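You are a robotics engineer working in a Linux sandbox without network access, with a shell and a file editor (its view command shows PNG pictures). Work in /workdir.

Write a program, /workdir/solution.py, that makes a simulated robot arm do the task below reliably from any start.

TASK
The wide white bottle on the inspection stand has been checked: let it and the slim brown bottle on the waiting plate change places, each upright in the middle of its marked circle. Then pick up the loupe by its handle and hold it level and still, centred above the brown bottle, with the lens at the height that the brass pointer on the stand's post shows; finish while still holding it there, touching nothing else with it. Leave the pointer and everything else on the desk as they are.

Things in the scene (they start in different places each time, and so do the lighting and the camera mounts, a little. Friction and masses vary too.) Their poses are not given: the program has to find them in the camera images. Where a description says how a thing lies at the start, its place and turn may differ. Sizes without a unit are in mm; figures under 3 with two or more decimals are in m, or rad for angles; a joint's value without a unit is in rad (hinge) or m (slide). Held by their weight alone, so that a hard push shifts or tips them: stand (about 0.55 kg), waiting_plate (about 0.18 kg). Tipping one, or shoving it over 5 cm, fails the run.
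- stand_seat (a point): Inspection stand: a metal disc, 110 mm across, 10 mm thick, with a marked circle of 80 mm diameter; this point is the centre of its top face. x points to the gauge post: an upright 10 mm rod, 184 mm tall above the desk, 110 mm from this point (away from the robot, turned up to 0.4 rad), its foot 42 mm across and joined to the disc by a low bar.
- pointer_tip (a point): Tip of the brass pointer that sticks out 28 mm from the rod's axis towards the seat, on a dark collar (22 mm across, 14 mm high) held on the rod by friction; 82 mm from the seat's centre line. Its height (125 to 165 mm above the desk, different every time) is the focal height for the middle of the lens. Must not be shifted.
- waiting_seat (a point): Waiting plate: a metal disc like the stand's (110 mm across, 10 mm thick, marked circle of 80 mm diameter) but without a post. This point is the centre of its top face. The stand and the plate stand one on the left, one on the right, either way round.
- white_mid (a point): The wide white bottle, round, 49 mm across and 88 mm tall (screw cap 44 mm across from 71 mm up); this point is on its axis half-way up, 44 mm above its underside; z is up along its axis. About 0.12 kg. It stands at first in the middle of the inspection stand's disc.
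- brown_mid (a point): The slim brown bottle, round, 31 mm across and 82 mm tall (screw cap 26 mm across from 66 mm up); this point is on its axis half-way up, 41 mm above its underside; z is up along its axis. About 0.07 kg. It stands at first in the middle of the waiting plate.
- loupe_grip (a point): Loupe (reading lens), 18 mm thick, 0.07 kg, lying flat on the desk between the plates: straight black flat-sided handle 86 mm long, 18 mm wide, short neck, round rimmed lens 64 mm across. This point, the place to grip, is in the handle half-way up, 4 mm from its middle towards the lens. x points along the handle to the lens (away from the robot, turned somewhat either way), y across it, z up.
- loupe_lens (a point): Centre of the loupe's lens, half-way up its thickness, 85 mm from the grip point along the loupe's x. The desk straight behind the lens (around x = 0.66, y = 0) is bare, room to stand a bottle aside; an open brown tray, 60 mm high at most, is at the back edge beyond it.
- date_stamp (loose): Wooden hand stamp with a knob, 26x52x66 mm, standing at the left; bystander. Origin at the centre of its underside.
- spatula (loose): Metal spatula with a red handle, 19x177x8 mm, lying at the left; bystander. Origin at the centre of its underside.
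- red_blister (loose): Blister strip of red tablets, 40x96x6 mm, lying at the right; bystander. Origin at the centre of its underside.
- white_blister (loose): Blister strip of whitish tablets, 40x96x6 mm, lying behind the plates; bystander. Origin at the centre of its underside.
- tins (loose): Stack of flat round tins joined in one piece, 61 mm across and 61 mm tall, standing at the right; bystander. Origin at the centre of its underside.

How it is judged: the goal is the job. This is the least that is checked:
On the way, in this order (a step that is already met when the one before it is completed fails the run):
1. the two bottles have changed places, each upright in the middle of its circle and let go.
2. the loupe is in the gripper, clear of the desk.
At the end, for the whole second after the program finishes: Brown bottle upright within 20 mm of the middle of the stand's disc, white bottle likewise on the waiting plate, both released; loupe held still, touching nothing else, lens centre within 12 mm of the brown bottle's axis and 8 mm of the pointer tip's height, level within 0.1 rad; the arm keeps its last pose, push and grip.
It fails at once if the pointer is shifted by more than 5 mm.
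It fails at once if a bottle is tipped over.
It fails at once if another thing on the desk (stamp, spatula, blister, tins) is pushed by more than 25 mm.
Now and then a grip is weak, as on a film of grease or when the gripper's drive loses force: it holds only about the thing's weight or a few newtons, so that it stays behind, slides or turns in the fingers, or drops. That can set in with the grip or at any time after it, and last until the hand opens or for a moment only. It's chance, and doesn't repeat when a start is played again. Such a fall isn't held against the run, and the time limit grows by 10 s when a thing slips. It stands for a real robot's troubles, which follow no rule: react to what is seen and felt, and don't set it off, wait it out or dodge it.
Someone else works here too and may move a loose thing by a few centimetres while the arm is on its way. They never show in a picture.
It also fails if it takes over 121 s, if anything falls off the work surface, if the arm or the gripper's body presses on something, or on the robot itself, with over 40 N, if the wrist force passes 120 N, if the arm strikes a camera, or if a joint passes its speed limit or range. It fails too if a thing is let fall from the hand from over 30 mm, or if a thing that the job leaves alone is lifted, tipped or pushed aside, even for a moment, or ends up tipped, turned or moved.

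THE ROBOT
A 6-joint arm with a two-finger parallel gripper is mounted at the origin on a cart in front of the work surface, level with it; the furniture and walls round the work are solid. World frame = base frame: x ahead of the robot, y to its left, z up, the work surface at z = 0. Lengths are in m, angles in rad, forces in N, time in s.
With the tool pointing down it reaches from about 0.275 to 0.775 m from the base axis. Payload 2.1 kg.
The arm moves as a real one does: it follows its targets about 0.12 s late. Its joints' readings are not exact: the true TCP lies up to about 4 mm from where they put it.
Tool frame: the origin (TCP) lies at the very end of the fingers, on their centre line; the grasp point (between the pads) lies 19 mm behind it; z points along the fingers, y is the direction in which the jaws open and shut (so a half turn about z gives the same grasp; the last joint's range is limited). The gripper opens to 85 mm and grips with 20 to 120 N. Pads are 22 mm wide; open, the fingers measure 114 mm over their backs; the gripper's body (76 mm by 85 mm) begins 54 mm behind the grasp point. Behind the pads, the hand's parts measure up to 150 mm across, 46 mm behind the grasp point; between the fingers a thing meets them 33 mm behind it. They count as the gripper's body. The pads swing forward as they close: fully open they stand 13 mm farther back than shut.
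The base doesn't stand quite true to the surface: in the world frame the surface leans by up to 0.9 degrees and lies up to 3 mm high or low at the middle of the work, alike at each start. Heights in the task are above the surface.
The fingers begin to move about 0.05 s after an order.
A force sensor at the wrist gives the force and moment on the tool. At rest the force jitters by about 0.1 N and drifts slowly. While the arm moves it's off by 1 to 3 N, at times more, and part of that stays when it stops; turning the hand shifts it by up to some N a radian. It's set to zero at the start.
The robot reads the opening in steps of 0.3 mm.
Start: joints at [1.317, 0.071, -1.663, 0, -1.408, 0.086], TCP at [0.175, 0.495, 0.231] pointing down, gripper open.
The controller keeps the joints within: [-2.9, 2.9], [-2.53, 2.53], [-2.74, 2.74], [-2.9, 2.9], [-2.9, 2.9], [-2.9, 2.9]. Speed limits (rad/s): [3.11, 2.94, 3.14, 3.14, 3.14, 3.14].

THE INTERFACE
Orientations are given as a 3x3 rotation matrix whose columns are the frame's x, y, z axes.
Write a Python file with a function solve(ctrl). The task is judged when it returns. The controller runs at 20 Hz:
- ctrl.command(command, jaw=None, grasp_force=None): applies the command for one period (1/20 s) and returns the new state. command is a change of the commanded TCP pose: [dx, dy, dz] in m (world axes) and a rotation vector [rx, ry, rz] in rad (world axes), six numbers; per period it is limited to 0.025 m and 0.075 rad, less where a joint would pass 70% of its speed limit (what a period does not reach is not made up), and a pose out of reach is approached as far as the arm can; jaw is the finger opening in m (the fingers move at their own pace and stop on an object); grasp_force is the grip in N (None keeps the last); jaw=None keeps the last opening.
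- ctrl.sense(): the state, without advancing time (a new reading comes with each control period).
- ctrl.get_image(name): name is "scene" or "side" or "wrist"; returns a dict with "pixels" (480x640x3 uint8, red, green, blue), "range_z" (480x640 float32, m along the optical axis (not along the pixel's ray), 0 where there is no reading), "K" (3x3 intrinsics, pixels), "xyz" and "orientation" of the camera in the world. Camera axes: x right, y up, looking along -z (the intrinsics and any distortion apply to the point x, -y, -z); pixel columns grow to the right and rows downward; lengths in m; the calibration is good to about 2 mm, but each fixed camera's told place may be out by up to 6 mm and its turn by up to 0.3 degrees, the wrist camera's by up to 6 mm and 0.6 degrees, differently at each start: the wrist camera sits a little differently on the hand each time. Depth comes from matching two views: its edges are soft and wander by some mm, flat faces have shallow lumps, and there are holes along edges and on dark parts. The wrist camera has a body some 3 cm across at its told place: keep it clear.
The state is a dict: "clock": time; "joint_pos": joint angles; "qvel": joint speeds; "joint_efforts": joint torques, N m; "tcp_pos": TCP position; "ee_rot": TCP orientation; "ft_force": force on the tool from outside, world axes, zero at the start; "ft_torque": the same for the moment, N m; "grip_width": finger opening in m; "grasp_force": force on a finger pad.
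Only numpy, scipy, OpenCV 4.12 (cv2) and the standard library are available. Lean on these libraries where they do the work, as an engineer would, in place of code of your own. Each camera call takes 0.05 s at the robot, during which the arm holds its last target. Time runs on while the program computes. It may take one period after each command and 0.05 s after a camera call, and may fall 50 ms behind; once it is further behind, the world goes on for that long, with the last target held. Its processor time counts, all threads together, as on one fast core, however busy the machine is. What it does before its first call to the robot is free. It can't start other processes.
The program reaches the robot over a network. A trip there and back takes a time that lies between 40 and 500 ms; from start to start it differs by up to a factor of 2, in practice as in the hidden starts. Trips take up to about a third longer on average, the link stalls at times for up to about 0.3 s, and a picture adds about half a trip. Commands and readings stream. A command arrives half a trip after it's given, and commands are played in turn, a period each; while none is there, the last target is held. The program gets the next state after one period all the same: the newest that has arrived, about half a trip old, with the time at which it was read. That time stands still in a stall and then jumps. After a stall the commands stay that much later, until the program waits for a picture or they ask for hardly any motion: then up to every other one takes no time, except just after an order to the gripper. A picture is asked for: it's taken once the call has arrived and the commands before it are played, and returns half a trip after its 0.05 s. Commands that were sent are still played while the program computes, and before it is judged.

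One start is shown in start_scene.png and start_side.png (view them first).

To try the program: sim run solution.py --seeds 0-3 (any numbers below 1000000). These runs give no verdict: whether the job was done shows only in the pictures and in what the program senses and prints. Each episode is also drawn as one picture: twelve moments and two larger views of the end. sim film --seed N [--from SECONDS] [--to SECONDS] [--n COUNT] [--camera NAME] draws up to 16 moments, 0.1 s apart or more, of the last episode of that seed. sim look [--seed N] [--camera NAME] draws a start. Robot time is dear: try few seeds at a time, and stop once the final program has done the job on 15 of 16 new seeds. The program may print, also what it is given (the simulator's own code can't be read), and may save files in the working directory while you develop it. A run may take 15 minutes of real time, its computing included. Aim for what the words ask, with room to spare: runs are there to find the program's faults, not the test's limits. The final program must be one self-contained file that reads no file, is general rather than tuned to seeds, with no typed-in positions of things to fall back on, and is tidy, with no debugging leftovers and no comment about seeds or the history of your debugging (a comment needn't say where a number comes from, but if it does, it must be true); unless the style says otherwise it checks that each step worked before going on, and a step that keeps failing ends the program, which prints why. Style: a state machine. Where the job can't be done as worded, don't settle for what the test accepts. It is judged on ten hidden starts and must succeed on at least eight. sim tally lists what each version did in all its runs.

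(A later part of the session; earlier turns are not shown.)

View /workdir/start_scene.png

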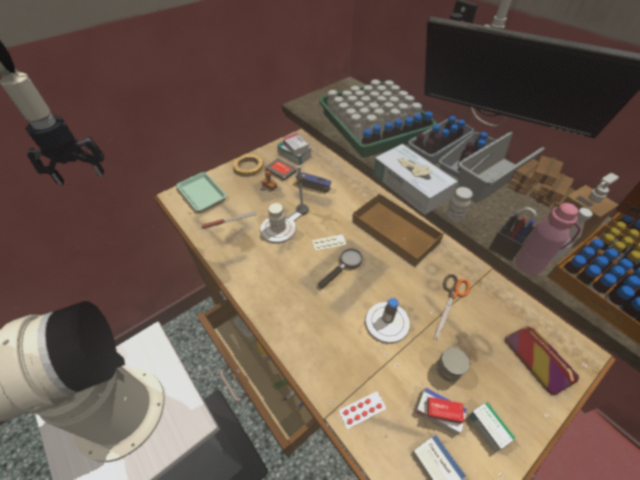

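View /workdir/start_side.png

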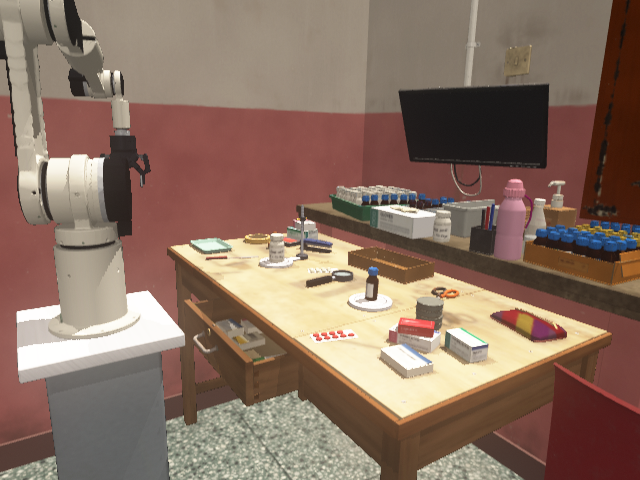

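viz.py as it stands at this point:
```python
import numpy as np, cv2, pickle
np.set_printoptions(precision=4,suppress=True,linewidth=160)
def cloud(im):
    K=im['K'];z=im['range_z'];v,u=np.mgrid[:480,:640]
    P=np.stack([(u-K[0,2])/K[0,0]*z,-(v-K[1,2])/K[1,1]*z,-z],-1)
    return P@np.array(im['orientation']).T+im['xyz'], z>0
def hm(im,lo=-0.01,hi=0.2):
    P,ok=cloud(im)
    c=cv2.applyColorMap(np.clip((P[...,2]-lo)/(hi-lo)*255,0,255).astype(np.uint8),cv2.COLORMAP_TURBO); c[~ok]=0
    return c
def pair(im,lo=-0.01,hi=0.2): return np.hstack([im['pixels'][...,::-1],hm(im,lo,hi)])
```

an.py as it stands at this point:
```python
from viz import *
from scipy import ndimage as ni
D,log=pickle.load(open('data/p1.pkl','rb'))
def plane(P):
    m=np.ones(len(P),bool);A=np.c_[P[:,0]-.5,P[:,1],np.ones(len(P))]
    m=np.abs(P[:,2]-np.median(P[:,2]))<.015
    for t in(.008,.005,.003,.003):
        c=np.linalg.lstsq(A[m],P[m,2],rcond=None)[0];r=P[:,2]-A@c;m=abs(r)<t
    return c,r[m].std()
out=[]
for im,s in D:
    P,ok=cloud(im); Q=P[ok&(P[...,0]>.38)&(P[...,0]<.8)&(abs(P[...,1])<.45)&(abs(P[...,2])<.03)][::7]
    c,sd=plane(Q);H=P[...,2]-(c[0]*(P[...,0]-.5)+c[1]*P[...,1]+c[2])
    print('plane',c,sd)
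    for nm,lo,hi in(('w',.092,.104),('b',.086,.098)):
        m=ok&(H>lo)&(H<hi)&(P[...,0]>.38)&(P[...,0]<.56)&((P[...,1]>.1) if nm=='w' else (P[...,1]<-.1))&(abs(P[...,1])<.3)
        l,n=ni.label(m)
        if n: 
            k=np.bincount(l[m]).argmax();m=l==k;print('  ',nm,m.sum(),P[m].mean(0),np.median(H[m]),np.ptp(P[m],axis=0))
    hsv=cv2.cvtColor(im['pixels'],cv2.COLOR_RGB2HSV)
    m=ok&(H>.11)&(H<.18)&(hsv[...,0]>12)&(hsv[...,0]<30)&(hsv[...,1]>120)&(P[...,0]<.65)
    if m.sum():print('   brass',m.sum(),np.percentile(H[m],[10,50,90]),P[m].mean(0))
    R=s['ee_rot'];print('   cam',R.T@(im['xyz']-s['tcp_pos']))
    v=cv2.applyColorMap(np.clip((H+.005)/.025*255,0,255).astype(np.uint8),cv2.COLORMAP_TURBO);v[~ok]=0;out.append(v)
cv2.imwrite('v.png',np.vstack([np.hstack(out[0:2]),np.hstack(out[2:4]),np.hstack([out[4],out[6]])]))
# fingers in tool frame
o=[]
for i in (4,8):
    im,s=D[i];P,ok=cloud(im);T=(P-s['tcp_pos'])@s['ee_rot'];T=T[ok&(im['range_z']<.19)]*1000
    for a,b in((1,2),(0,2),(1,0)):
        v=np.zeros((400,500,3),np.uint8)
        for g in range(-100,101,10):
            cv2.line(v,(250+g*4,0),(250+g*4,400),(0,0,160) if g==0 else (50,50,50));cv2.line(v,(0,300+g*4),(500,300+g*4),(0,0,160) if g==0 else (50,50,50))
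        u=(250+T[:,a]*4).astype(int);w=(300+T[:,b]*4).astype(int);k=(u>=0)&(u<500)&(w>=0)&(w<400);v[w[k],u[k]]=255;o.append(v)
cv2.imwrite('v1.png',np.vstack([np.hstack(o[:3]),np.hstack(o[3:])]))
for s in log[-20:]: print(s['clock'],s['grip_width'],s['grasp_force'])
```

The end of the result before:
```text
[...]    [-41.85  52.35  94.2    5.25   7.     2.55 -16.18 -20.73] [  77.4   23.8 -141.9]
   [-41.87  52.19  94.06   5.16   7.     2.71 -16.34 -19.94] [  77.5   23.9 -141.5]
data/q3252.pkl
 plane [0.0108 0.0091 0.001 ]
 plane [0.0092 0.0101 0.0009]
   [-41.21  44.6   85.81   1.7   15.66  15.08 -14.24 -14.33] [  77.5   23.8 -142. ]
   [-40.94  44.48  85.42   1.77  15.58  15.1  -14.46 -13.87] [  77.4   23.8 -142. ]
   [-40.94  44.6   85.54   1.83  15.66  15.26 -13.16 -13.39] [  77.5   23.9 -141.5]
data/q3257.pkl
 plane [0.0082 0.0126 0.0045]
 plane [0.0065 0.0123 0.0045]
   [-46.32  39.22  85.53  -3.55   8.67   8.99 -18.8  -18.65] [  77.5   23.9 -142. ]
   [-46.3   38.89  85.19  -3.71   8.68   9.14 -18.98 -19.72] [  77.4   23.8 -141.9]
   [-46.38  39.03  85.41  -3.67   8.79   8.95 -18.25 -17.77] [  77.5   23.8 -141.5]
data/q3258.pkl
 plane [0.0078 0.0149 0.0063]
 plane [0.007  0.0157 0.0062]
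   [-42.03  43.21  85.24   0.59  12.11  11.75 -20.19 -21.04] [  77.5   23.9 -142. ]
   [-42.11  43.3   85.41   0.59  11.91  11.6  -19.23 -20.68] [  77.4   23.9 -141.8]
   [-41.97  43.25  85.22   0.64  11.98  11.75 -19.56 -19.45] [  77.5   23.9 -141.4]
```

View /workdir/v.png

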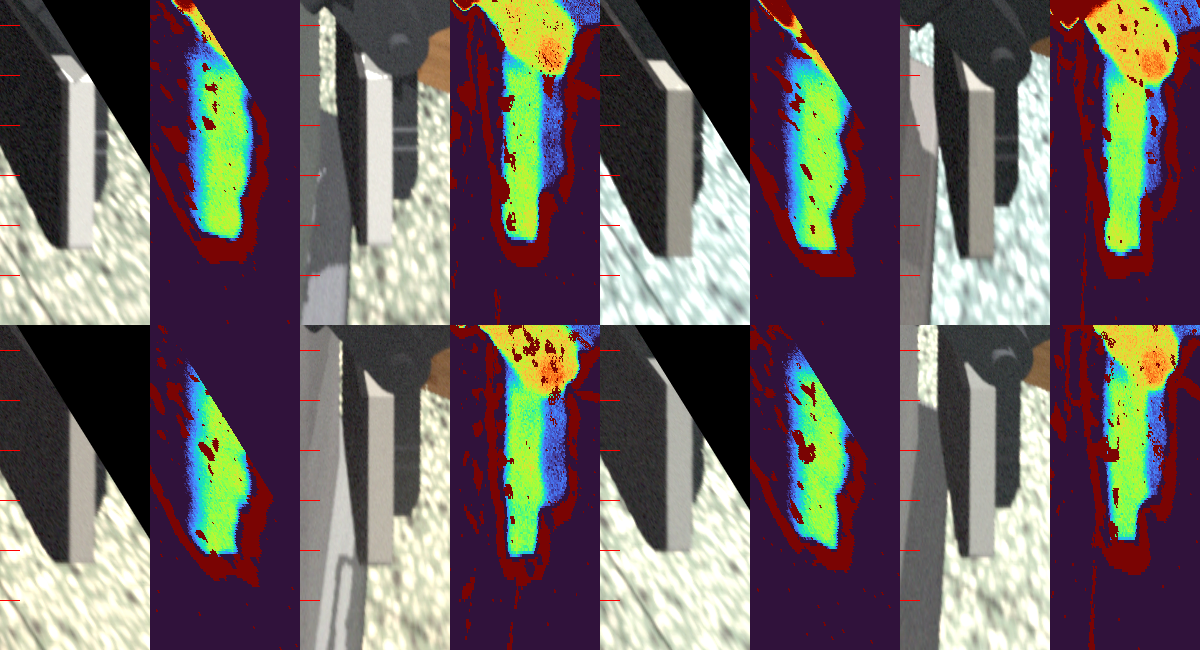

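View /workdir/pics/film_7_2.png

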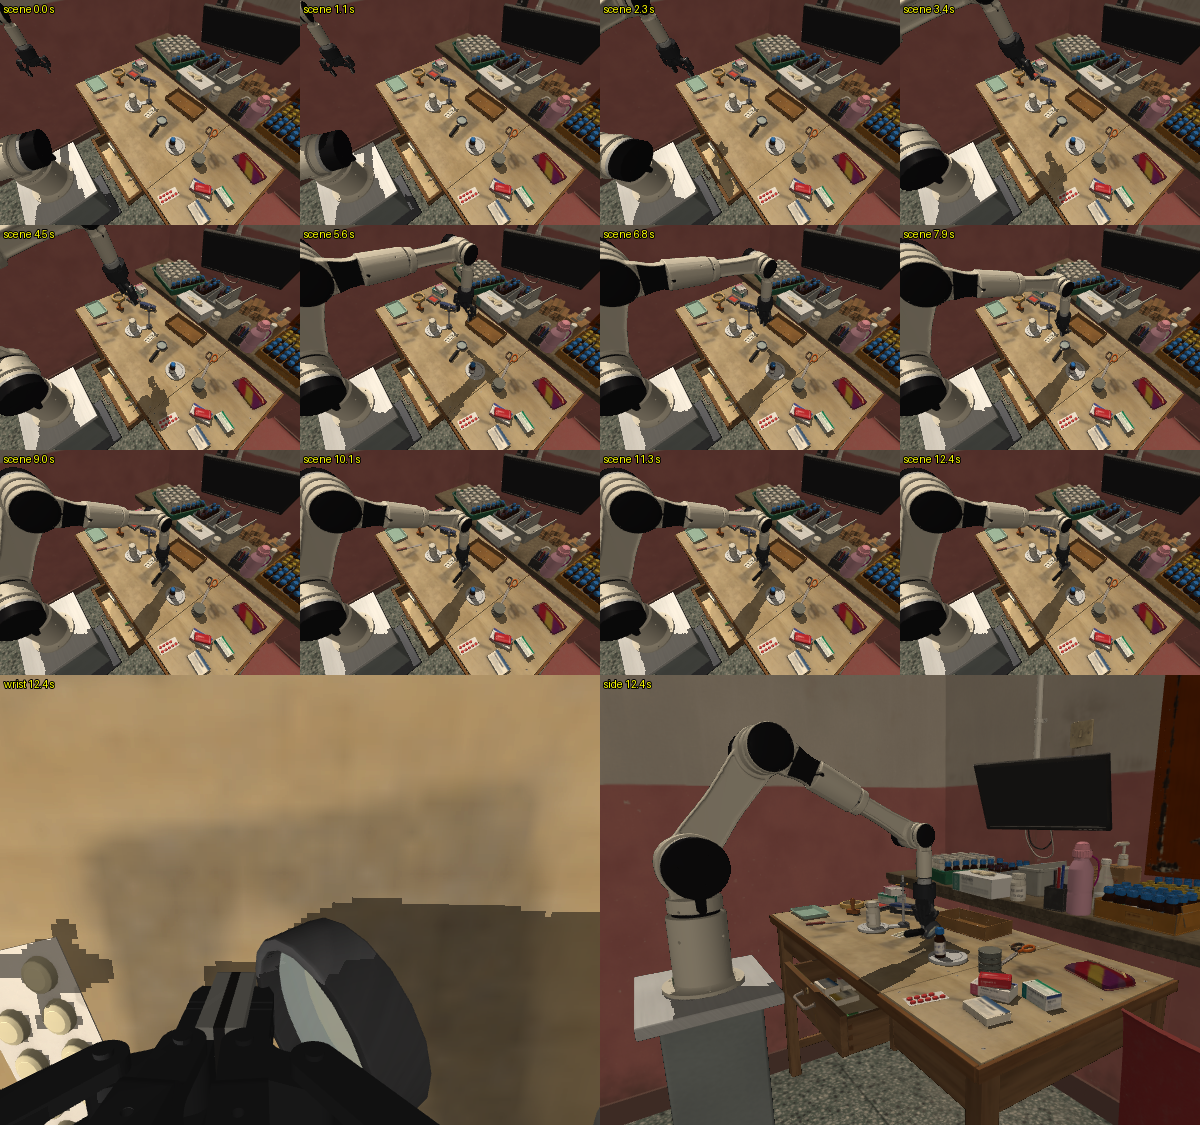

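```bash
cd /workdir; cat > solution.py <<'E'
"""Swap two bottles between their plates, then hold a loupe at the pointer's height.

Everything is measured with the wrist camera. Heights ("h") are taken above the
desk plane seen in the same picture, and the camera's place on the hand is
corrected from the finger pads, so that calibration errors largely cancel.
A hand pose is (x, y, z, yaw, tilt): yaw is the heading of the tool's x axis,
the camera's side, and a positive tilt swings the fingertips towards that side.
"""
from collections import Counter, namedtuple
from enum import Enum, auto

import cv2
import numpy as np
from scipy.spatial.transform import Rotation

# The things on the desk
Bottle = namedtuple("Bottle", "name radius cap_radius height")
WHITE = Bottle("white bottle", 0.0245, 0.022, 0.088)
BROWN = Bottle("brown bottle", 0.0155, 0.013, 0.082)
DISC_RADIUS, DISC_HEIGHT = 0.055, 0.010
POST_OFFSET, POST_HEIGHT = 0.110, 0.184
POINTER_OFFSET, POINTER_RANGE = 0.082, (0.125, 0.165)
POINTER_RIDGE = 0.0025          # the pointer's upper side above its axis
LENS_RADIUS, LENS_OFFSET = 0.032, 0.085
LOUPE_THICKNESS = HANDLE_WIDTH = 0.018
GLASS_RISE = 0.0035             # the glass's upper face above the lens centre

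# The hand
PERIOD = 0.05
JAW_OPEN, JAW_LOUPE = 0.085, 0.042
PAD_FRONT, PAD_TIP = 0.011, -0.0179     # tool x and z of an open pad's edges, as seen in depth
BOTTLE_FORCE, LOUPE_FORCE = 30.0, 60.0
CONTACT_FORCE = 12.0

# Motion
FAST, CARRY, SLOW, CREEP = 0.30, 0.14, 0.06, 0.025      # m/s
TURN_SPEED = 1.0                                        # rad/s
TRAVEL_Z = POST_HEIGHT + 0.035
CAP_DEPTH = 0.014       # TCP below the cap's top: a slipping bottle leaves the fingers, undragged
CARRY_HEIGHT = 0.027    # a carried bottle's underside: clears the loupe, yet only a short fall
WANTED_CLEARANCE = 0.025
LOOK_TILT = 0.3         # turns the camera straight down
SURVEY_POSES = [(0.485, y, 0.40, 0.0, LOOK_TILT) for y in (0.20, -0.12)]
AREA_CENTRE, AREA_HALF = np.array([0.56, 0.0]), np.array([0.24, 0.46])
REACH = (0.33, 0.72)

SEAT_TOLERANCE = 0.006
MAX_FAILURES = 4


class StepFailed(Exception):
    """A step did not work; `then` is the state to go on from."""

    def __init__(self, reason, then):
        super().__init__(reason)
        self.then = then


# --------------------------------------------------------------------------- geometry

def distance(a, b):
    return np.linalg.norm(np.asarray(a)[..., :2] - np.asarray(b)[..., :2], axis=-1)


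def direction(angle):
    return np.stack([np.cos(angle), np.sin(angle)], axis=-1)


def bearing(vector):
    return np.arctan2(vector[1], vector[0])


def tool_rotation(pose):
    """Rotation matrix of one hand pose, or of an (n, 5) array of them."""
    angles = np.asarray(pose)[..., 3:5] * [1, -1]
    return Rotation.from_euler("ZY", angles).as_matrix() * [1, -1, -1]


def plane_z(plane, xy):
    return plane[0] * xy[..., 0] + plane[1] * xy[..., 1] + plane[2]


def raised(plane, height):
    return plane + [0, 0, height]


def fit_plane(points, guess, bands):
    """Plane z = ax + by + c through the points near `guess`, in ever narrower bands."""
    plane = guess
    for band in bands:
        near = points[np.abs(points[:, 2] - plane_z(plane, points)) < band].astype(float)
        if len(near) < 50:
            return None
        plane = np.linalg.lstsq(np.c_[near[:, :2], np.ones(len(near))], near[:, 2], rcond=None)[0]
    return plane


class Grid:
    """A regular grid over the desk, indexed [x, y]."""

    def __init__(self, centre, half, cell):
        self.cell = cell
        counts = np.round(np.broadcast_to(half, 2) / cell).astype(int)
        self.origin = np.asarray(centre[:2]) - counts * cell
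        self.shape = tuple(2 * counts + 1)
        self.xy = self.origin + cell * np.moveaxis(np.indices(self.shape), 0, -1)

    def index(self, xy):
        ij = np.round((xy[..., :2] - self.origin) / self.cell).astype(int)
        return tuple(np.clip(ij[..., k], 0, self.shape[k] - 1) for k in (0, 1))


# --------------------------------------------------------------------------- arm

class Arm:
    """Streams smooth motions and keeps track of the commanded pose."""

    def __init__(self, ctrl):
        self.ctrl = ctrl
        self.state = ctrl.sense()
        self.rotation = np.array(self.state["ee_rot"])
        self.pose = np.r_[self.state["tcp_pos"], bearing(self.rotation[:, 0]), 0.0]

    @property
    def width(self):
        return self.state["grip_width"]

    def holds(self, width):
        return abs(self.width - width) < 0.004

    def step(self, pose, **gripper):
        rotation = tool_rotation(pose)
        turn = Rotation.from_matrix(rotation @ self.rotation.T).as_rotvec()
        self.state = self.ctrl.command(np.r_[pose[:3] - self.pose[:3], turn], **gripper)
        self.pose, self.rotation = np.array(pose), rotation

    def wait(self, seconds):
        for _ in range(round(seconds / PERIOD)):
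            self.step(self.pose)

    def follow(self, waypoints, speed, stop=None):
        """Move through the waypoints with rounded corners. False if `stop()` cut it short."""
        path = np.vstack([self.pose, *waypoints])
        legs = np.diff(path, axis=0)
        spans = np.maximum(np.linalg.norm(legs[:, :3], axis=1) / speed,
                           np.linalg.norm(legs[:, 3:], axis=1) / TURN_SPEED)
        times = np.r_[0, np.cumsum(spans + 1e-6)]
        window = np.hanning(10)[1:-1]
        ticks = PERIOD * np.arange(2 - len(window), np.ceil(times[-1] / PERIOD) + len(window))
        poses = np.column_stack([np.convolve(np.interp(ticks, times, axis), window / window.sum(), "valid")
                                 for axis in path.T])
        for pose in poses:
            velocity = pose - self.pose
            self.step(pose)
            if stop and stop():
                for share in (0.6, 0.3):
                    self.step(self.pose + share * velocity)
                return False
        return True

    def shift_z(self, change, speed):
        self.follow([self.pose + [0, 0, change, 0, 0]], speed)

    def descend(self, pose, speed):
        """Move to `pose`; on meeting something, ease off and return False."""
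        rest = self.state["ft_force"][2]

        def pressed():
            return self.state["ft_force"][2] - rest > CONTACT_FORCE

        if self.follow([pose], speed, pressed):
            return True
        self.shift_z(self.state["tcp_pos"][2] - self.pose[2], SLOW)
        return False

    def travel(self, pose):
        """Go to `pose` with an empty hand, passing above everything on the desk."""
        pose = np.array(pose, float)
        ends = [self.pose.copy(), pose.copy()]
        if distance(pose, self.pose) < 0.01 and abs(pose[3] - self.pose[3]) < 0.2:
            ends = []
        for end in ends:
            end[2] = max(end[2], TRAVEL_Z)
        self.follow(ends + [pose], FAST)

    def set_jaw(self, width):
        self.step(self.pose, jaw=width)

    def open(self, width):
        self.set_jaw(width)
        for _ in range(40):
            if self.width > width - 0.006:
                return True
            self.step(self.pose)
        return False

    def close(self, force):
        """Shut the fingers and wait until they have stopped."""
        start = self.width
        self.step(self.pose, jaw=0.0, grasp_force=force)
        since, width = self.state["clock"], start
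        for _ in range(50):
            self.step(self.pose)
            if abs(self.width - width) > 0.0005 or self.width > start - 0.002:
                since, width = self.state["clock"], self.width
            elif self.state["clock"] - since > 0.2:
                return

    def picture(self):
        self.wait(0.25)
        image = self.ctrl.get_image("wrist")
        self.state = self.ctrl.sense()
        return image


# --------------------------------------------------------------------------- vision

def depth_points(image, rotation, position):
    """The picture's points, for a camera with the given pose; NaN where there is no reading."""
    K = np.asarray(image["K"], np.float32)
    z = np.where(image["range_z"] > 0, image["range_z"], np.float32("nan"))
    rows, cols = (np.arange(n, dtype=np.float32) for n in z.shape)
    local = cv2.merge([z * ((cols - K[0, 2]) / K[0, 0]), z * ((K[1, 2] - rows) / K[1, 1])[:, None], -z])
    return cv2.transform(local, np.c_[rotation, position])


class Mount:
    """The camera's pose on the hand: as told, and shifted so that the open pads lie where they should."""

    def __init__(self, images, state):
        rotation = np.array(state["ee_rot"])
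        self.rotation = rotation.T @ images[-1]["orientation"]
        self.told = rotation.T @ (images[-1]["xyz"] - np.asarray(state["tcp_pos"]))
        x, y, z = np.vstack([depth_points(image, self.rotation, self.told)[image["range_z"] < 0.19]
                             for image in images]).T
        width = state["grip_width"]
        on_pad = (z > -0.042) & (z < -0.026)
        inner_face = on_pad & (np.abs(x + 0.002) < 0.004) & (np.abs(y + width / 2) < 0.015)
        middle = np.median(y[inner_face]) + width / 2
        rims = np.abs(np.abs(y - middle) - width / 2 - 0.0035) < 0.002
        front = np.median(x[rims & on_pad & (x > 0)])
        on_front = rims & (np.abs(x - front) < 0.0015) & (z > -0.040)
        tip = np.percentile(z[on_front], 99) if on_front.any() else np.nan
        self.shift = np.array([PAD_FRONT - front, -middle, PAD_TIP - tip])
        self.valid = bool(np.all(np.abs(self.shift) < 0.010))


class View:
    """One wrist picture as world points, without the hand, and the desk plane in it."""

    def __init__(self, image, mount, jaw, desk_guess):
        self.K, self.rotation = np.asarray(image["K"]), np.asarray(image["orientation"])
        self.tool_rotation = self.rotation @ mount.rotation.T
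        self.tcp = image["xyz"] - self.tool_rotation @ mount.told
        self.position = image["xyz"] + self.tool_rotation @ mount.shift
        x, y, z = cv2.split(depth_points(image, mount.rotation, mount.told + mount.shift))
        hand = (((z < 0.003) & (np.abs(x) < 0.022) & (np.abs(y) > jaw / 2 - 0.001) & (np.abs(y) < 0.08))
                | ((z < -0.040) & (x < 0.05)))
        self.points = depth_points(image, self.rotation, self.position)
        self.points[cv2.dilate(hand.astype(np.uint8), np.ones((13, 13), np.uint8)) > 0] = np.nan
        step = cv2.morphologyEx(cv2.medianBlur(image["range_z"], 3), cv2.MORPH_GRADIENT, np.ones((3, 3), np.uint8))
        self.solid = self.points[(step < 0.008) & np.isfinite(self.points[..., 0])]
        self.desk = fit_plane(self.solid[::29], desk_guess, (0.007, 0.004, 0.002, 0.002))

    def heights(self):
        return self.solid[:, 2] - plane_z(self.desk, self.solid)

    def section(self, plane, xy):
        """Looking through the points `xy` of a plane: how far above the plane is what is seen?"""
        world = np.dstack([xy, plane_z(plane, xy)]) - self.position
        x, y, z = cv2.split(cv2.transform(world.astype(np.float32), self.rotation.T))
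        col, row = self.K[0, 2] - self.K[0, 0] * x / z, self.K[1, 2] + self.K[1, 1] * y / z
        seen = cv2.remap(self.points, col.astype(np.float32), row.astype(np.float32),
                         cv2.INTER_NEAREST, borderValue=(np.nan,) * 3)
        return seen[..., 2] - plane_z(plane, seen)


def votes(offsets, below, above):
    """+1 where a surface lies in a section, -1 where the section is empty, 0 where hidden."""
    return ((offsets > -below) & (offsets < above)).astype(np.float32) - (offsets <= -below)


def level_votes(views, xy, height, below, above):
    return np.clip(sum(votes(v.section(raised(v.desk, height), xy), below, above) for v in views), -1, 1)


def round_scores(ballot, grid, radius, rim):
    """How well a round face fits at each cell: 1 if it is seen whole, with nothing around it."""
    r = np.linalg.norm(Grid((0, 0), radius + 0.008, grid.cell).xy, axis=-1)
    inside, outside = (r <= radius) & (r > radius - rim), (r > radius) & (r < radius + 0.008)
    kernel = (inside / inside.sum() - outside / outside.sum()) / 2
    return cv2.filter2D(ballot, -1, kernel.astype(np.float32), borderType=cv2.BORDER_CONSTANT)


def peak(scores, grid):
    best = np.unravel_index(np.argmax(scores), scores.shape)
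    top = (scores > scores[best] - 0.02) & (distance(grid.xy, grid.xy[best]) < 0.006)
    return grid.xy[top].mean(axis=0), scores[best]


def find_discs(views, grid, count):
    """Centres of up to `count` discs."""
    scores = round_scores(level_votes(views, grid.xy, DISC_HEIGHT, 0.004, 0.004), grid, DISC_RADIUS, 0.012)
    found = []
    for _ in range(count):
        centre, score = peak(scores, grid)
        if score > 0.35:
            found.append(centre)
        scores[distance(grid.xy, centre) < 2 * DISC_RADIUS] = -1
    return found


def find_cap(views, grid, bottle, lowest=0.0, highest=DISC_HEIGHT):
    """(x, y, z) of the cap's top, for a bottle whose underside is between the two heights."""
    radius, slack = bottle.cap_radius, (highest - lowest) / 2 + 0.004
    height = bottle.height + (lowest + highest) / 2
    ballot = level_votes(views, grid.xy, height, slack, slack)
    centre, score = peak(round_scores(ballot, grid, radius, radius), grid)
    if score < 0.35:
        return None
    close = Grid(centre, radius + 0.02, 0.001)
    core = distance(close.xy, centre) < 0.6 * radius
    offsets = np.concatenate([v.section(raised(v.desk, height), close.xy)[core] for v in views])
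    offsets = offsets[np.abs(offsets) < slack]
    if len(offsets) < 20:
        return None
    height += np.median(offsets)
    ballot = level_votes(views, close.xy, height, 0.003, 0.003)
    centre, score = peak(round_scores(ballot, close, radius, radius), close)
    return np.r_[centre, plane_z(views[-1].desk, centre) + height] if score > 0.35 else None


def post_points(views, seat):
    return np.vstack([v.solid[(v.heights() > 0.11) & (np.abs(distance(v.solid, seat) - POST_OFFSET) < 0.018)]
                      for v in views])


def find_pointer_height(view, seat, heading):
    along, across = ((view.solid[:, :2] - seat) @ direction(heading + turn) for turn in (0, np.pi / 2))
    h = view.heights()
    on_pointer = ((np.abs(along - POINTER_OFFSET - 0.009) < 0.004) & (np.abs(across) < 0.008)
                  & (h > POINTER_RANGE[0] - 0.01) & (h < POINTER_RANGE[1] + 0.01))
    return np.percentile(h[on_pointer], 75) - POINTER_RIDGE if on_pointer.sum() > 15 else None


Loupe = namedtuple("Loupe", "lens grip heading grip_height")


def find_loupe(views, grid):
    """The lying loupe, whose lens and handle may each rest on the desk or on a disc."""
    def ballots(xy):
        return [level_votes(views, xy, floor + 0.015, 0.008, 0.012) for floor in (0.0, DISC_HEIGHT)]

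    lens, score = peak(np.maximum(*(round_scores(b, grid, LENS_RADIUS, LENS_RADIUS) for b in ballots(grid.xy))), grid)
    if score < 0.45:
        return None
    along, across = (a.ravel() for a in np.meshgrid(np.arange(0.050, 0.128, 0.003), np.arange(-0.0155, 0.016, 0.001)))
    inside = np.abs(across) < HANDLE_WIDTH / 2
    weights = (inside / inside.sum() - ~inside / (~inside).sum()) / 2

    def strips(headings):
        return (lens - along[:, None] * direction(headings)[:, None]
                + across[:, None] * direction(headings + np.pi / 2)[:, None])

    heading = 0.0
    for spread in (np.pi, 0.08):
        headings = heading + np.linspace(-spread, spread, 91)
        scores = np.maximum(*(b @ weights for b in ballots(strips(headings))))
        heading = np.median(headings[scores > scores.max() - 0.01])
    if scores.max() < 0.25:
        return None
    at_grip = strips(np.array([heading]))[:, (np.abs(along - LENS_OFFSET) < 0.025) & (np.abs(across) < 0.005)]
    tops = np.concatenate([v.section(raised(v.desk, LOUPE_THICKNESS), at_grip).ravel() for v in views])
    lifted = np.median(tops[np.isfinite(tops)]) if np.isfinite(tops).sum() > 10 else 0.0
    return Loupe(lens, lens - LENS_OFFSET * direction(heading), heading, 0.004 + (lifted if lifted > 0.002 else 0.0))


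HeldLoupe = namedtuple("HeldLoupe", "lens in_tool droop slope")


def find_held_loupe(view):
    """The loupe in the fingers. `droop` is how far it hangs below the horizontal;
    the other fields are None if that is too far to measure the lens."""
    heading = bearing(view.tool_rotation[:, 0])
    points = view.solid[view.heights() > 0.006][::3]
    offset = points - view.tcp - [0, 0, 0.005 + GLASS_RISE]
    along, across = (offset[:, :2] @ direction(heading + turn) for turn in (0, np.pi / 2))
    on_glass = np.hypot(np.hypot(along, offset[:, 2]) - LENS_OFFSET, across) < 0.6 * LENS_RADIUS
    if on_glass.sum() < 100:
        return None
    droop = np.median(np.arctan2(-offset[on_glass, 2], along[on_glass]))
    glass = points[on_glass]
    plane = fit_plane(glass, np.array([0, 0, np.median(glass[:, 2])]), (0.008, 0.003, 0.002))
    if plane is not None and abs(droop) < 0.3:
        grid = Grid(view.tcp[:2] + LENS_OFFSET * direction(heading), 0.06, 0.001)
        ballot = votes(view.section(plane, grid.xy), 0.005, 0.010)
        centre, score = peak(round_scores(ballot, grid, LENS_RADIUS, LENS_RADIUS), grid)
        if score > 0.35:
            lens = np.r_[centre, plane_z(plane, centre) - GLASS_RISE]
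            return HeldLoupe(lens, (lens - view.tcp) @ view.tool_rotation,
                             -np.arctan(plane[:2] @ direction(heading)), np.arctan(np.hypot(*plane[:2])))
    return HeldLoupe(None, None, droop, None)


# --------------------------------------------------------------------------- planning

def hand_spheres(jaw):
    """The hand and its camera as spheres (x, y, z, radius) in the tool frame."""
    spheres = [(0.078, 0.024, -0.142, 0.026), (0.045, 0.012, -0.142, 0.026), (0, 0, -0.13, 0.046)]
    for side in (-1, 1):
        spheres += [(0, side * (jaw / 2 + 0.005), z, 0.013) for z in (-0.012, -0.035)]
        spheres += [(0, side * 0.054, -0.065, 0.022), (0.02, side * 0.024, -0.09, 0.022),
                    (-0.02, side * 0.024, -0.09, 0.022)]
    return spheres


def bottle_spheres(bottle):
    return [(0, 0, (bottle.height - CAP_DEPTH - bottle.radius / 2) * share, bottle.radius) for share in (0.5, 1)]


def loupe_spheres(angle):
    """The loupe, turned by `angle` from the tool's x axis towards its z axis."""
    return [(d * np.cos(angle), 0, d * np.sin(angle) - 0.005, r)
            for d, r in ((LENS_OFFSET, LENS_RADIUS), (0.035, 0.013), (-0.038, 0.013))]


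def clearance(poses, spheres, obstacles):
    """For each pose, the least gap between the spheres and upright cylinders (x, y, top, radius)."""
    spheres = np.asarray(spheres)
    centres = poses[:, None, :3] + np.einsum("nij,kj->nki", tool_rotation(poses), spheres[:, :3])
    gaps = np.full(len(poses), np.inf)
    for x, y, top, radius in obstacles:
        near = np.flatnonzero(distance(poses, (x, y)) < 0.17)
        aside = np.maximum(distance(centres[near], (x, y)) - radius, 0)
        above = np.maximum(centres[near, :, 2] - top, 0)
        gaps[near] = np.minimum(gaps[near], (np.hypot(aside, above) - spheres[:, 3]).min(axis=1))
    return gaps


class Scene:
    """What is known of the desk."""

    def __init__(self, desk, stand, plate, post_heading, caps, loupe):
        self.desk, self.post_heading, self.caps, self.loupe = desk, post_heading, caps, loupe
        self.seats = {BROWN: stand, WHITE: plate}
        self.grid = Grid(AREA_CENTRE, AREA_HALF, 0.004)
        self.relief = np.full(self.grid.shape, np.nan)
        self.clutter = []

    def on_stand(self, offset):
        return self.seats[BROWN] + offset * direction(self.post_heading)

    def seated(self, bottle):
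        return distance(self.caps[bottle], self.seats[bottle]) < SEAT_TOLERANCE

    def add_to_relief(self, view, held=None):
        """Enter a view in the height map. The bottles and the post are kept apart from it."""
        keep = np.all(np.abs(view.solid[:, :2] - AREA_CENTRE) < AREA_HALF, axis=1)
        if held:
            keep &= distance(view.solid, view.tcp) > held.radius + 0.01
        cells = np.ravel_multi_index(self.grid.index(view.solid[keep]), self.grid.shape)
        counts = np.bincount(cells, minlength=self.relief.size)
        means = np.bincount(cells, view.heights()[keep], self.relief.size) / np.where(counts, counts, np.nan)
        self.relief = np.fmax(self.relief, means.reshape(self.grid.shape))
        for centre, radius in [(self.on_stand(POST_OFFSET), 0.04)] + [(c, 0.035) for c in self.caps.values()]:
            self.relief[(distance(self.grid.xy, centre) < radius) & (self.relief > DISC_HEIGHT)] = DISC_HEIGHT
        tall = cv2.dilate(np.nan_to_num(self.relief), np.ones((5, 5), np.uint8))[::5, ::5]
        xy = self.grid.xy[::5, ::5][tall > 0.022]
        self.clutter = list(np.c_[xy, plane_z(self.desk, xy) + tall[tall > 0.022], np.full(len(xy), 0.012)])

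    def obstacles(self, without=None):
        found = [(*xy, plane_z(self.desk, xy) + top, radius) for xy, top, radius in (
            (self.on_stand(POST_OFFSET), POST_HEIGHT, 0.014),
            (self.on_stand(POST_OFFSET + 0.015), POINTER_RANGE[1] + 0.005, 0.008),
            (self.on_stand(POINTER_OFFSET + 0.006), POINTER_RANGE[1] + 0.005, 0.007))]
        return found + [(*cap, b.radius) for b, cap in self.caps.items() if b is not without] + self.clutter

    def bare_radius(self):
        """Map of the distance to the nearest cell that is not seen to be bare desk."""
        bare = cv2.medianBlur((np.abs(self.relief) < 0.003).astype(np.uint8), 3)
        return cv2.distanceTransform(np.pad(bare, 1), cv2.DIST_L2, 5)[1:-1, 1:-1] * self.grid.cell

    def parking_place(self, bottle):
        """Bare desk for a bottle, on a short way to its seat and out of the other's way."""
        xy, room, other = self.grid.xy, self.bare_radius(), self.caps[BROWN if bottle is WHITE else WHITE]
        stand, plate = self.seats[BROWN], self.seats[WHITE]
        lane = np.abs((xy - stand) @ direction(bearing(plate - stand) + np.pi / 2))
        reach = distance(xy, (0, 0))
        allowed = (room > bottle.radius + 0.02) & (reach > REACH[0]) & (reach < REACH[1])
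        for thing in (stand, plate, other, self.on_stand(POST_OFFSET)):
            allowed &= distance(xy, thing) > 0.125
        cost = (distance(xy, self.caps[bottle]) + distance(xy, self.seats[bottle])
                - 4 * np.minimum(room, 0.065) - 3 * np.minimum(lane, 0.08))
        return xy[allowed][np.argmin(cost[allowed])] if allowed.any() else None

    def best_pose(self, poses, costs, spheres, without=None):
        """The cheapest pose that has room, or None if the hand fits nowhere."""
        gaps = clearance(poses, spheres, self.obstacles(without))
        best = np.argmin(costs + 100 * np.maximum(WANTED_CLEARANCE - gaps, 0))
        return poses[best] if gaps[best] > 0.003 else None

    def cap_pose(self, bottle, xy, z):
        yaws = np.linspace(-1.5, 1.5, 31)
        poses = np.array([(*xy[:2], z, yaw, 0.0) for yaw in yaws])
        return self.best_pose(poses, np.abs(yaws), hand_spheres(JAW_OPEN), bottle)

    def route(self, start, goal, spheres, held=None):
        """A short, free curve between two poses. A held bottle is kept above bare desk where it
        can be, so that it would land upright. None if there is no free curve."""
        s = np.linspace(0, 1, 25)[:, None]
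        line = start + s * (goal - start)
        line[:, 2] += s[:, 0] * (1 - s[:, 0]) * abs(goal[2] - start[2])
        aside = np.r_[direction(bearing(goal - start) + np.pi / 2), 0, 0, 0]
        bends = np.linspace(-0.2, 0.2, 9)
        curves = np.array([line + 3 * s * (1 - s) * ((1 - s) * a + s * b) * aside for a in bends for b in bends])
        gaps = clearance(curves.reshape(-1, 5), spheres, self.obstacles(held)).reshape(len(curves), -1)
        reach = distance(curves, (0, 0))
        weight = 1 + 2000 * np.maximum(WANTED_CLEARANCE - gaps, 0) + 100 * ((reach < 0.3) | (reach > 0.76))
        cells = self.grid.index(curves)
        weight += 20 * (self.relief[cells] < -0.01)
        if held:
            weight += 4 * (self.bare_radius()[cells] < held.radius)
        best = np.argmin((distance(curves[:, 1:], curves[:, :-1]) * weight[:, 1:]).sum(axis=1))
        return curves[best] if gaps[best].min() > min(0.003, gaps[best, 0] - 0.002) else None


# --------------------------------------------------------------------------- the job

class State(Enum):
    SURVEY = auto()
    DECIDE = auto()
    REACH_BOTTLE = auto()
    LIFT_BOTTLE = auto()
    CARRY_BOTTLE = auto()
    SET_DOWN = auto()
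    INSPECT = auto()
    REACH_LOUPE = auto()
    LIFT_LOUPE = auto()
    CARRY_LOUPE = auto()
    FOCUS = auto()
    LAY_LOUPE_DOWN = auto()
    DONE = auto()


class Job:
    """The state machine: each state is the method of the same name and returns the next state."""

    def __init__(self, ctrl):
        self.arm = Arm(ctrl)
        self.mount = self.scene = None
        self.bottle = None          # the bottle being moved
        self.goal = None            # where to, and whether that is only a parking place
        self.parking = False
        self.focal_height = None
        self.loupe_pose = None      # the hand's pose when it took the loupe
        self.held_loupe = None

    def run(self):
        state, failures = State.SURVEY, Counter()
        while state is not State.DONE:
            try:
                state = getattr(self, state.name.lower())()
            except StepFailed as failure:
                failures[state] += 1
                self.report(f"{state.name} failed: {failure}")
                if failures[state] >= MAX_FAILURES:
                    self.report(f"giving up, {state.name} keeps failing: {failure}")
                    return
                state = failure.then

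    def report(self, text):
        print(f"{self.arm.state['clock']:5.1f} s  {text}")

    def look(self):
        for _ in range(3):
            view = View(self.arm.picture(), self.mount, self.arm.width, self.scene.desk)
            if view.desk is not None:
                return view
        raise StepFailed("the desk is not to be seen", State.SURVEY)

    # ---- overview

    def survey(self):
        arm, images = self.arm, []
        if arm.pose[2] < TRAVEL_Z:
            arm.shift_z(TRAVEL_Z - arm.pose[2], FAST)
        arm.set_jaw(JAW_OPEN)
        for pose in sorted(SURVEY_POSES, key=lambda p: distance(p, arm.pose)):
            arm.travel(pose)
            images.append(arm.picture())
        if self.mount is None or not self.mount.valid:
            arm.wait(0.3)
            self.mount = Mount(images, arm.state)
            if not self.mount.valid:
                raise StepFailed("cannot calibrate the camera on the finger pads", State.SURVEY)
        views = [View(image, self.mount, arm.width, np.zeros(3)) for image in images]
        if any(view.desk is None for view in views):
            raise StepFailed("the desk is not to be seen", State.SURVEY)
        self.scene = self.read_scene(views)
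        return State.DECIDE

    @staticmethod
    def read_scene(views):
        grid = Grid(AREA_CENTRE, AREA_HALF, 0.002)
        discs = find_discs(views, grid, 2)
        if len(discs) < 2:
            raise StepFailed("the two discs are not found", State.SURVEY)
        plate, stand = sorted(discs, key=lambda disc: len(post_points(views, disc)))
        post = post_points(views, stand)
        if len(post) < 20:
            raise StepFailed("the stand's post is not found", State.SURVEY)
        caps = {bottle: find_cap(views, grid, bottle) for bottle in (WHITE, BROWN)}
        for bottle, cap in caps.items():
            if cap is None:
                raise StepFailed(f"the {bottle.name} is not standing upright anywhere", State.SURVEY)
        loupe = find_loupe(views, grid)
        if loupe is None:
            raise StepFailed("the loupe is not found", State.SURVEY)
        desk = fit_plane(np.vstack([view.solid[::29] for view in views]), views[0].desk, (0.006, 0.004))
        scene = Scene(desk, stand, plate, bearing(np.median(post[:, :2], axis=0) - stand), caps, loupe)
        for view in views:
            scene.add_to_relief(view)
        return scene

    def decide(self):
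        scene = self.scene
        for bottle, other in ((BROWN, WHITE), (WHITE, BROWN)):
            if not scene.seated(bottle) and distance(scene.caps[other], scene.seats[bottle]) > 0.10:
                self.bottle, self.goal, self.parking = bottle, scene.seats[bottle], False
                return State.REACH_BOTTLE
        if not (scene.seated(WHITE) and scene.seated(BROWN)):
            self.bottle, self.goal, self.parking = WHITE, scene.parking_place(WHITE), True
            if self.goal is None:
                raise StepFailed("there is no room to stand a bottle aside", State.SURVEY)
            return State.REACH_BOTTLE
        if self.focal_height is None:
            self.bottle, self.goal, self.parking = BROWN, scene.seats[BROWN], False
            return State.INSPECT
        return State.REACH_LOUPE

    # ---- bottles

    def grasp_pose(self):
        cap = self.scene.caps[self.bottle]
        pose = self.scene.cap_pose(self.bottle, cap, cap[2] - CAP_DEPTH)
        if pose is None:
            raise StepFailed(f"no room for the hand at the {self.bottle.name}", State.SURVEY)
        return pose

    def locate_bottle(self, view):
        cap = find_cap([view], Grid(view.tcp, 0.09, 0.001), self.bottle)
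        if cap is None:
            raise StepFailed(f"the {self.bottle.name} is not where it should be", State.SURVEY)
        self.scene.caps[self.bottle] = cap
        return cap

    def held_bottle(self, view):
        """The held bottle's cap, and its underside's height above the desk."""
        bottle = self.bottle
        unslipped = view.tcp[2] - plane_z(view.desk, view.tcp) + CAP_DEPTH - bottle.height
        cap = find_cap([view], Grid(view.tcp, 0.045, 0.001), bottle, unslipped - CAP_DEPTH, unslipped)
        if cap is None or not self.arm.holds(2 * bottle.cap_radius):
            self.drop_noticed()
        return cap, cap[2] - plane_z(view.desk, cap) - bottle.height

    def drop_noticed(self):
        raise StepFailed(f"the {self.bottle.name} slipped out of the fingers", State.SURVEY)

    def reach_bottle(self):
        """Bring the open fingers round the cap, looking again from close by in case it was moved."""
        arm, hover = self.arm, np.array([0, 0, CAP_DEPTH + 0.012, 0, 0])
        arm.set_jaw(JAW_OPEN)
        for _ in range(3):
            arm.travel(self.grasp_pose() + hover)
            cap = self.locate_bottle(self.look())
            if distance(cap, arm.pose) < 0.008:
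                break
        else:
            raise StepFailed(f"the {self.bottle.name} keeps moving", State.SURVEY)
        if not arm.descend(np.r_[cap[:2], cap[2] - CAP_DEPTH, arm.pose[3:]], SLOW):
            raise StepFailed("the fingers met something on the way down", State.SURVEY)
        if distance(self.locate_bottle(self.look()), arm.pose) > 0.004:
            arm.shift_z(hover[2], CARRY)
            raise StepFailed(f"the {self.bottle.name} is not between the fingers", State.REACH_BOTTLE)
        return State.LIFT_BOTTLE

    def lift_bottle(self):
        arm, bottle = self.arm, self.bottle
        standing = self.scene.caps[bottle]
        floor = DISC_HEIGHT * (standing[2] - plane_z(self.scene.desk, standing) - bottle.height > DISC_HEIGHT / 2)
        arm.close(BOTTLE_FORCE)
        if not arm.holds(2 * bottle.cap_radius) or arm.state["grasp_force"] < BOTTLE_FORCE / 2:
            arm.open(JAW_OPEN)
            raise StepFailed(f"no firm grip on the {bottle.name}", State.REACH_BOTTLE)
        arm.shift_z(CARRY_HEIGHT - floor, SLOW)
        view = self.look()
        if not arm.holds(2 * bottle.cap_radius):
            arm.shift_z(0.01, CARRY)
            arm.open(JAW_OPEN)
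            raise StepFailed(f"the {bottle.name} stayed behind", State.REACH_BOTTLE)
        cap, underside = self.held_bottle(view)
        if cap[2] - view.tcp[2] < CAP_DEPTH - 0.003:
            arm.descend(arm.pose - [0, 0, max(underside - floor, 0), 0, 0], CREEP)
            arm.open(JAW_OPEN)
            raise StepFailed(f"the {bottle.name} slid in the fingers", State.REACH_BOTTLE)
        return State.CARRY_BOTTLE

    def carry_bottle(self):
        arm, scene, bottle = self.arm, self.scene, self.bottle
        z = arm.pose[2] + plane_z(scene.desk, self.goal) - plane_z(scene.desk, arm.pose)
        goal = scene.cap_pose(bottle, self.goal, z - CARRY_HEIGHT + (0 if self.parking else DISC_HEIGHT))
        spheres = hand_spheres(arm.width) + bottle_spheres(bottle)
        route = None if goal is None else scene.route(arm.pose, np.r_[goal[:2], z, goal[3:]], spheres, bottle)
        if route is None:
            raise StepFailed(f"no free way for the {bottle.name}", State.CARRY_BOTTLE)
        if not arm.follow(route, CARRY, lambda: not arm.holds(2 * bottle.cap_radius)):
            self.drop_noticed()
        return State.SET_DOWN

    def set_down(self):
        """Check the place again, then lower the bottle by the gap measured beneath it."""
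        arm, scene, bottle = self.arm, self.scene, self.bottle
        view = self.look()
        cap, underside = self.held_bottle(view)
        if self.parking:
            floor = 0.0
            scene.add_to_relief(view, bottle)
            if scene.bare_radius()[scene.grid.index(self.goal)] < bottle.radius + 0.008:
                self.goal = scene.parking_place(bottle)
                raise StepFailed("the parking place is not free", State.SURVEY if self.goal is None else State.CARRY_BOTTLE)
        else:
            floor = DISC_HEIGHT
            discs = find_discs([view], Grid(view.tcp, 0.12, 0.001), 1)
            if not discs:
                raise StepFailed("the disc is not seen under the bottle", State.SET_DOWN)
            self.goal = scene.seats[bottle] = discs[0]
            if distance(cap, self.goal) > 0.010:
                raise StepFailed("the disc has moved", State.CARRY_BOTTLE)
        xy = view.tcp[:2] + self.goal - cap[:2]
        arm.follow([np.r_[xy, arm.pose[2] - max(underside - floor - 0.009, 0), arm.pose[3:]]], SLOW)
        _, underside = self.held_bottle(self.look())
        arm.descend(arm.pose - [0, 0, max(underside - floor, 0), 0, 0], CREEP)
        arm.wait(0.2)
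        if not arm.open(min(JAW_OPEN, 2 * bottle.cap_radius + 0.035)):
            raise StepFailed("the fingers do not open", State.SET_DOWN)
        return State.INSPECT

    def inspect(self):
        """From above, see where the bottle stands; at the stand, read the pointer too."""
        arm, scene, bottle = self.arm, self.scene, self.bottle
        arm.travel(np.r_[self.goal, TRAVEL_Z, arm.pose[3], LOOK_TILT])
        view = self.look()
        cap = self.locate_bottle(view)
        if self.parking:
            self.report(f"{bottle.name} stood aside")
            return State.DECIDE
        discs = find_discs([view], Grid(view.tcp, 0.12, 0.001), 1)
        if not discs:
            raise StepFailed("the disc is not seen", State.SURVEY)
        scene.seats[bottle] = discs[0]
        self.report(f"{bottle.name} stands {1000 * distance(cap, discs[0]):.1f} mm from the middle of its circle")
        if not scene.seated(bottle):
            raise StepFailed(f"the {bottle.name} is off the middle", State.DECIDE)
        if bottle is BROWN:
            self.focal_height = find_pointer_height(view, discs[0], scene.post_heading)
            if self.focal_height is None:
                raise StepFailed("the pointer is not seen", State.SURVEY)
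            self.report(f"pointer at {1000 * self.focal_height:.1f} mm")
        return State.DECIDE

    # ---- loupe

    def handle_pose(self, desk):
        """The grasp on the handle; the hand leans back if the camera needs the room."""
        loupe, tilts = self.scene.loupe, np.array([0.0, 0.15, 0.3, 0.45])
        azimuth = bearing(loupe.grip)
        yaw = azimuth + np.clip((loupe.heading - azimuth + np.pi) % (2 * np.pi) - np.pi, -2.7, 2.7)
        z = plane_z(desk, loupe.grip) + loupe.grip_height
        poses = np.array([(*loupe.grip, z + PAD_FRONT * np.sin(tilt), yaw, tilt) for tilt in tilts])
        pose = self.scene.best_pose(poses, tilts, hand_spheres(JAW_LOUPE))
        if pose is None:
            raise StepFailed("no room for the hand at the loupe", State.SURVEY)
        return pose

    def reach_loupe(self):
        arm, scene = self.arm, self.scene
        arm.set_jaw(JAW_LOUPE)
        pose = self.handle_pose(scene.desk)
        for _ in range(3):
            arm.travel(pose + [0, 0, 0.04, 0, 0])
            view = self.look()
            loupe = find_loupe([view], Grid(scene.loupe.lens, 0.10, 0.001))
            if loupe is None:
                raise StepFailed("the loupe is not where it should be", State.SURVEY)
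            scene.loupe = loupe
            pose = self.handle_pose(view.desk)
            if distance(pose, arm.pose) < 0.008 and abs(pose[3] - arm.pose[3]) < 0.1:
                break
        else:
            raise StepFailed("the loupe keeps moving", State.SURVEY)
        if not arm.descend(pose, SLOW):
            raise StepFailed("the fingers met something on the way down", State.SURVEY)
        self.loupe_pose = pose
        return State.LIFT_LOUPE

    def check_loupe(self, view):
        """Measure the held loupe; it must not have moved in the fingers since the last look."""
        if not self.arm.holds(HANDLE_WIDTH):
            raise StepFailed("the loupe slipped out of the fingers", State.SURVEY)
        before, now = self.held_loupe, find_held_loupe(view)
        if now is None or now.lens is None or (before and np.linalg.norm(now.in_tool - before.in_tool) > 0.004):
            raise StepFailed("the loupe turned in the fingers", State.LAY_LOUPE_DOWN)
        self.held_loupe = now
        return now

    def lift_loupe(self):
        arm = self.arm
        arm.wait(0.15)
        arm.close(LOUPE_FORCE)
        if not arm.holds(HANDLE_WIDTH) or arm.state["grasp_force"] < LOUPE_FORCE / 2:
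            arm.open(JAW_LOUPE)
            raise StepFailed("no firm grip on the loupe", State.REACH_LOUPE)
        self.held_loupe = find_held_loupe(self.look())
        if self.held_loupe is not None and self.held_loupe.lens is None:
            self.held_loupe = None
        arm.shift_z(0.022, SLOW)
        self.check_loupe(self.look())
        return State.CARRY_LOUPE

    def lens_pose(self, lens, yaw):
        """The hand pose that puts the held lens, level, at the point `lens`."""
        pose = np.array([0, 0, 0, yaw, self.arm.pose[4] + self.held_loupe.droop])
        pose[:3] = lens - tool_rotation(pose) @ self.held_loupe.in_tool
        return pose

    def move_loupe(self, route):
        if not self.arm.follow(route, CARRY, lambda: not self.arm.holds(HANDLE_WIDTH)):
            raise StepFailed("the loupe slipped out of the fingers", State.SURVEY)

    def carry_loupe(self):
        """Stop beside the brown bottle, where the lens does not hide it, and check both."""
        arm, scene = self.arm, self.scene
        seat = scene.seats[BROWN]
        beside = seat + [0, np.copysign(0.085, scene.seats[WHITE][1] - seat[1])]
        goal = self.lens_pose(np.r_[beside, plane_z(scene.desk, beside) + 0.17], 0.0)
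        route = scene.route(arm.pose, goal, hand_spheres(arm.width) + loupe_spheres(arm.pose[4]))
        if route is None:
            raise StepFailed("no free way for the loupe", State.LAY_LOUPE_DOWN)
        self.move_loupe(route)
        view = self.look()
        self.check_loupe(view)
        cap = find_cap([view], Grid(seat, 0.07, 0.001), BROWN)
        if cap is None or distance(cap, seat) > 2 * SEAT_TOLERANCE:
            raise StepFailed("the brown bottle has left its place", State.LAY_LOUPE_DOWN)
        scene.caps[BROWN] = cap
        return State.FOCUS

    def focus(self):
        arm, axis, desk = self.arm, self.scene.caps[BROWN][:2], self.scene.desk
        for _ in range(4):
            self.move_loupe([self.lens_pose(np.r_[axis, plane_z(desk, axis) + self.focal_height], arm.pose[3])])
            view = self.look()
            loupe, desk = self.check_loupe(view), view.desk
            aside, above = distance(loupe.lens, axis), loupe.lens[2] - plane_z(desk, axis) - self.focal_height
            if aside < 0.003 and abs(above) < 0.002 and loupe.slope < 0.05:
                self.report(f"done: lens {1000 * aside:.1f} mm off the bottle's axis, "
                            f"{1000 * above:+.1f} mm from the pointer's height, tilted {loupe.slope:.3f} rad")
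                return State.DONE
        raise StepFailed("the lens does not settle at the focus", State.LAY_LOUPE_DOWN)

    def lay_loupe_down(self):
        """Take the loupe back to where it lay and lower it, pivoting on its far end if it hangs."""
        arm, home, length = self.arm, self.loupe_pose, LENS_OFFSET + LENS_RADIUS

        def droop():
            loupe = find_held_loupe(self.look()) if arm.holds(HANDLE_WIDTH) else None
            return 0.0 if loupe is None else np.clip(loupe.droop + home[4] - arm.pose[4], 0, np.pi / 2)

        def on_arc(angle):
            return home + np.r_[length * (1 - np.cos(angle)) * direction(home[3]), length * np.sin(angle), 0, 0]

        angle = droop()
        if distance(arm.pose, home) > 0.01:
            arm.shift_z(length * np.sin(angle), CARRY)
            route = self.scene.route(arm.pose, on_arc(angle) + [0, 0, 0.04, 0, 0],
                                     hand_spheres(arm.width) + loupe_spheres(home[4] + angle))
            if route is None:
                raise StepFailed("no free way back for the loupe", State.LAY_LOUPE_DOWN)
            self.move_loupe(route)
            angle = droop()
        if arm.holds(HANDLE_WIDTH):
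            arm.step(arm.pose, grasp_force=20.0)
            arm.follow([on_arc(a) + [0, 0, 0.001, 0, 0] for a in np.linspace(angle, 0, 12)], SLOW)
            arm.wait(0.2)
        arm.open(JAW_LOUPE)
        return State.SURVEY


def solve(ctrl):
    cv2.setNumThreads(1)
    Job(ctrl).run()
E
cat > t1.py <<'E'
from viz import *
import glob,time
import solution as S
from solution import *
cv2.setNumThreads(1)
D,_=pickle.load(open('data/p1.pkl','rb'))
m=Mount([D[1][0],D[2][0]],D[2][1]);print(m.shift)
for im,s in D[1:]:
    t=time.time();v=View(im,m,s['grip_width'],np.zeros(3));t1=time.time()-t
    g=Grid(AREA_CENTRE,AREA_HALF,.002)
    d=find_discs([v],g,2);print('--',t1,v.desk,d,find_cap([v],g,WHITE),find_cap([v],g,BROWN),'\n  ',find_loupe([v],g),time.time()-t)
    for c in d:
        p=post_points([v],c)
        if len(p)>20:
            h=bearing(np.median(p[:,:2],0)-c);print('   post',h,find_pointer_height(v,c,h))
    L=find_loupe([v],g)
    if L: 
        k=distance(v.solid,L.lens)<.019;print('   glass',np.median(v.heights()[k]),[np.median(v.heights()[distance(v.solid,L.lens)<r]).round(4) for r in (.005,.012,.024)])
for f in sorted(glob.glob('data/q*')):
    D,log,_=pickle.load(open(f,'rb'))
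    m=Mount([D[1][0],D[2][0]],D[2][1]);v=View(D[3][0],m,0,np.zeros(3));print(f,m.shift,plane_z(v.desk,np.array([.66,0])))
    v=View(D[1][0],m,.085,np.zeros(3))
    try:
        t=time.time();sc=Job.read_scene([v]);print(sc.seats.values(),sc.caps.values(),sc.loupe,sc.post_heading,len(sc.clutter),sc.parking_place(WHITE),time.time()-t)
    except StepFailed as e:print(e)
E
python3 t1.py
```

```text
[ 0.003  -0.0022  0.0013]
-- 0.31770944595336914 [ 0.0052  0.0192 -0.0032] [array([0.445, 0.158])] [0.4503 0.1577 0.1008] None 
   None 0.5444109439849854
   post -0.3754336396616613 0.14679523348020715
-- 0.16367673873901367 [ 0.0089  0.0194 -0.0023] [array([ 0.462, -0.21 ]), array([0.4473, 0.1573])] None [ 0.4516 -0.2112  0.0897] 
   Loupe(lens=array([ 0.596, -0.092]), grip=array([ 0.512 , -0.0788]), heading=np.float64(-0.15562634015954613), grip_height=0.004) 0.4049949645996094
   post -0.4449749192913174 0.1466625107481212
   glass 0.011253479218550019 [np.float64(0.0115), np.float64(0.0114), np.float64(0.0111)]
-- 0.053668975830078125 [ 0.0126  0.0168 -0.0022] [array([ 0.462, -0.212])] None [ 0.4528 -0.2147  0.092 ] 
   Loupe(lens=array([ 0.598, -0.094]), grip=array([ 0.5139, -0.0814]), heading=np.float64(-0.148515229048435), grip_height=0.004) 0.2821171283721924
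   glass 0.011308977354363418 [np.float64(0.0123), np.float64(0.0116), np.float64(0.0112)]
-- 0.02126479148864746 [ 0.0093  0.0187 -0.0023] [array([ 0.4613, -0.2113])] None None 
   None 0.2268226146697998
-- 0.038080453872680664 [ 0.0093  0.0187 -0.0025] [array([ 0.461, -0.21 ]), array([0.447, 0.156])] [0.4516 0.1533 0.1028] [ 0.4537 -0.2124  0.0894] 
   Loupe(lens=array([0.5402, 0.12  ]), grip=array([0.4556, 0.1123]), heading=np.float64(0.09114650341310662), grip_height=0.004) 0.26549386978149414
   post -0.46933923617682904 None
   glass 0.0176945323408084 [np.float64(0.0163), np.float64(0.0168), np.float64(0.0157)]
-- 0.02186870574951172 [ 0.0061  0.0217 -0.004 ] [array([0.445, 0.158])] [0.4498 0.1567 0.1005] None 
   None 0.2650113105773926
   post -0.4027860838899875 0.14696926236087185
-- 0.027431488037109375 [0.0008 0.0084 0.0014] [array([0.444, 0.155])] [0.4503 0.1557 0.1018] None 
   None 0.23273277282714844
   post -0.3829459632835335 0.146809925591538
-- 0.02285027503967285 [0.0008 0.0086 0.0013] [array([0.444, 0.155])] [0.4504 0.1556 0.1017] None 
   None 0.21785712242126465
   post -0.3394263845916129 None
data/q3250.pkl [ 0.0042 -0.0008 -0.0022] 0.004700951461374861
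dict_values([array([0.573, 0.186]), array([ 0.596, -0.199])]) dict_values([array([0.5736, 0.1847, 0.1039]), array([ 0.5749, -0.1933,  0.0945])]) Loupe(lens=array([ 0.643, -0.027]), grip=array([ 0.5628, -0.0552]), heading=np.float64(0.3383991837321993), grip_height=0.004) -0.3918675211930714 10 [0.504 0.008] 0.3064138889312744
data/q3252.pkl [-0.0044 -0.0017 -0.0042] 0.005105757247188284
the brown bottle is not standing upright anywhere
data/q3257.pkl [0.0021 0.0037 0.0004] 0.004150536310495668
the brown bottle is not standing upright anywhere
data/q3258.pkl [-0.0008 -0.0006  0.0016] 0.004490685184693054
dict_values([array([ 0.484, -0.212]), array([0.482, 0.189])]) dict_values([array([ 0.4797, -0.2165,  0.0977]), array([0.481 , 0.2005, 0.0986])]) Loupe(lens=array([ 0.6167, -0.0087]), grip=array([ 0.5501, -0.0615]), heading=np.float64(0.6714650341310653), grip_height=0.004) 0.05376718881820285 10 [ 0.4   -0.004] 0.3397204875946045
```

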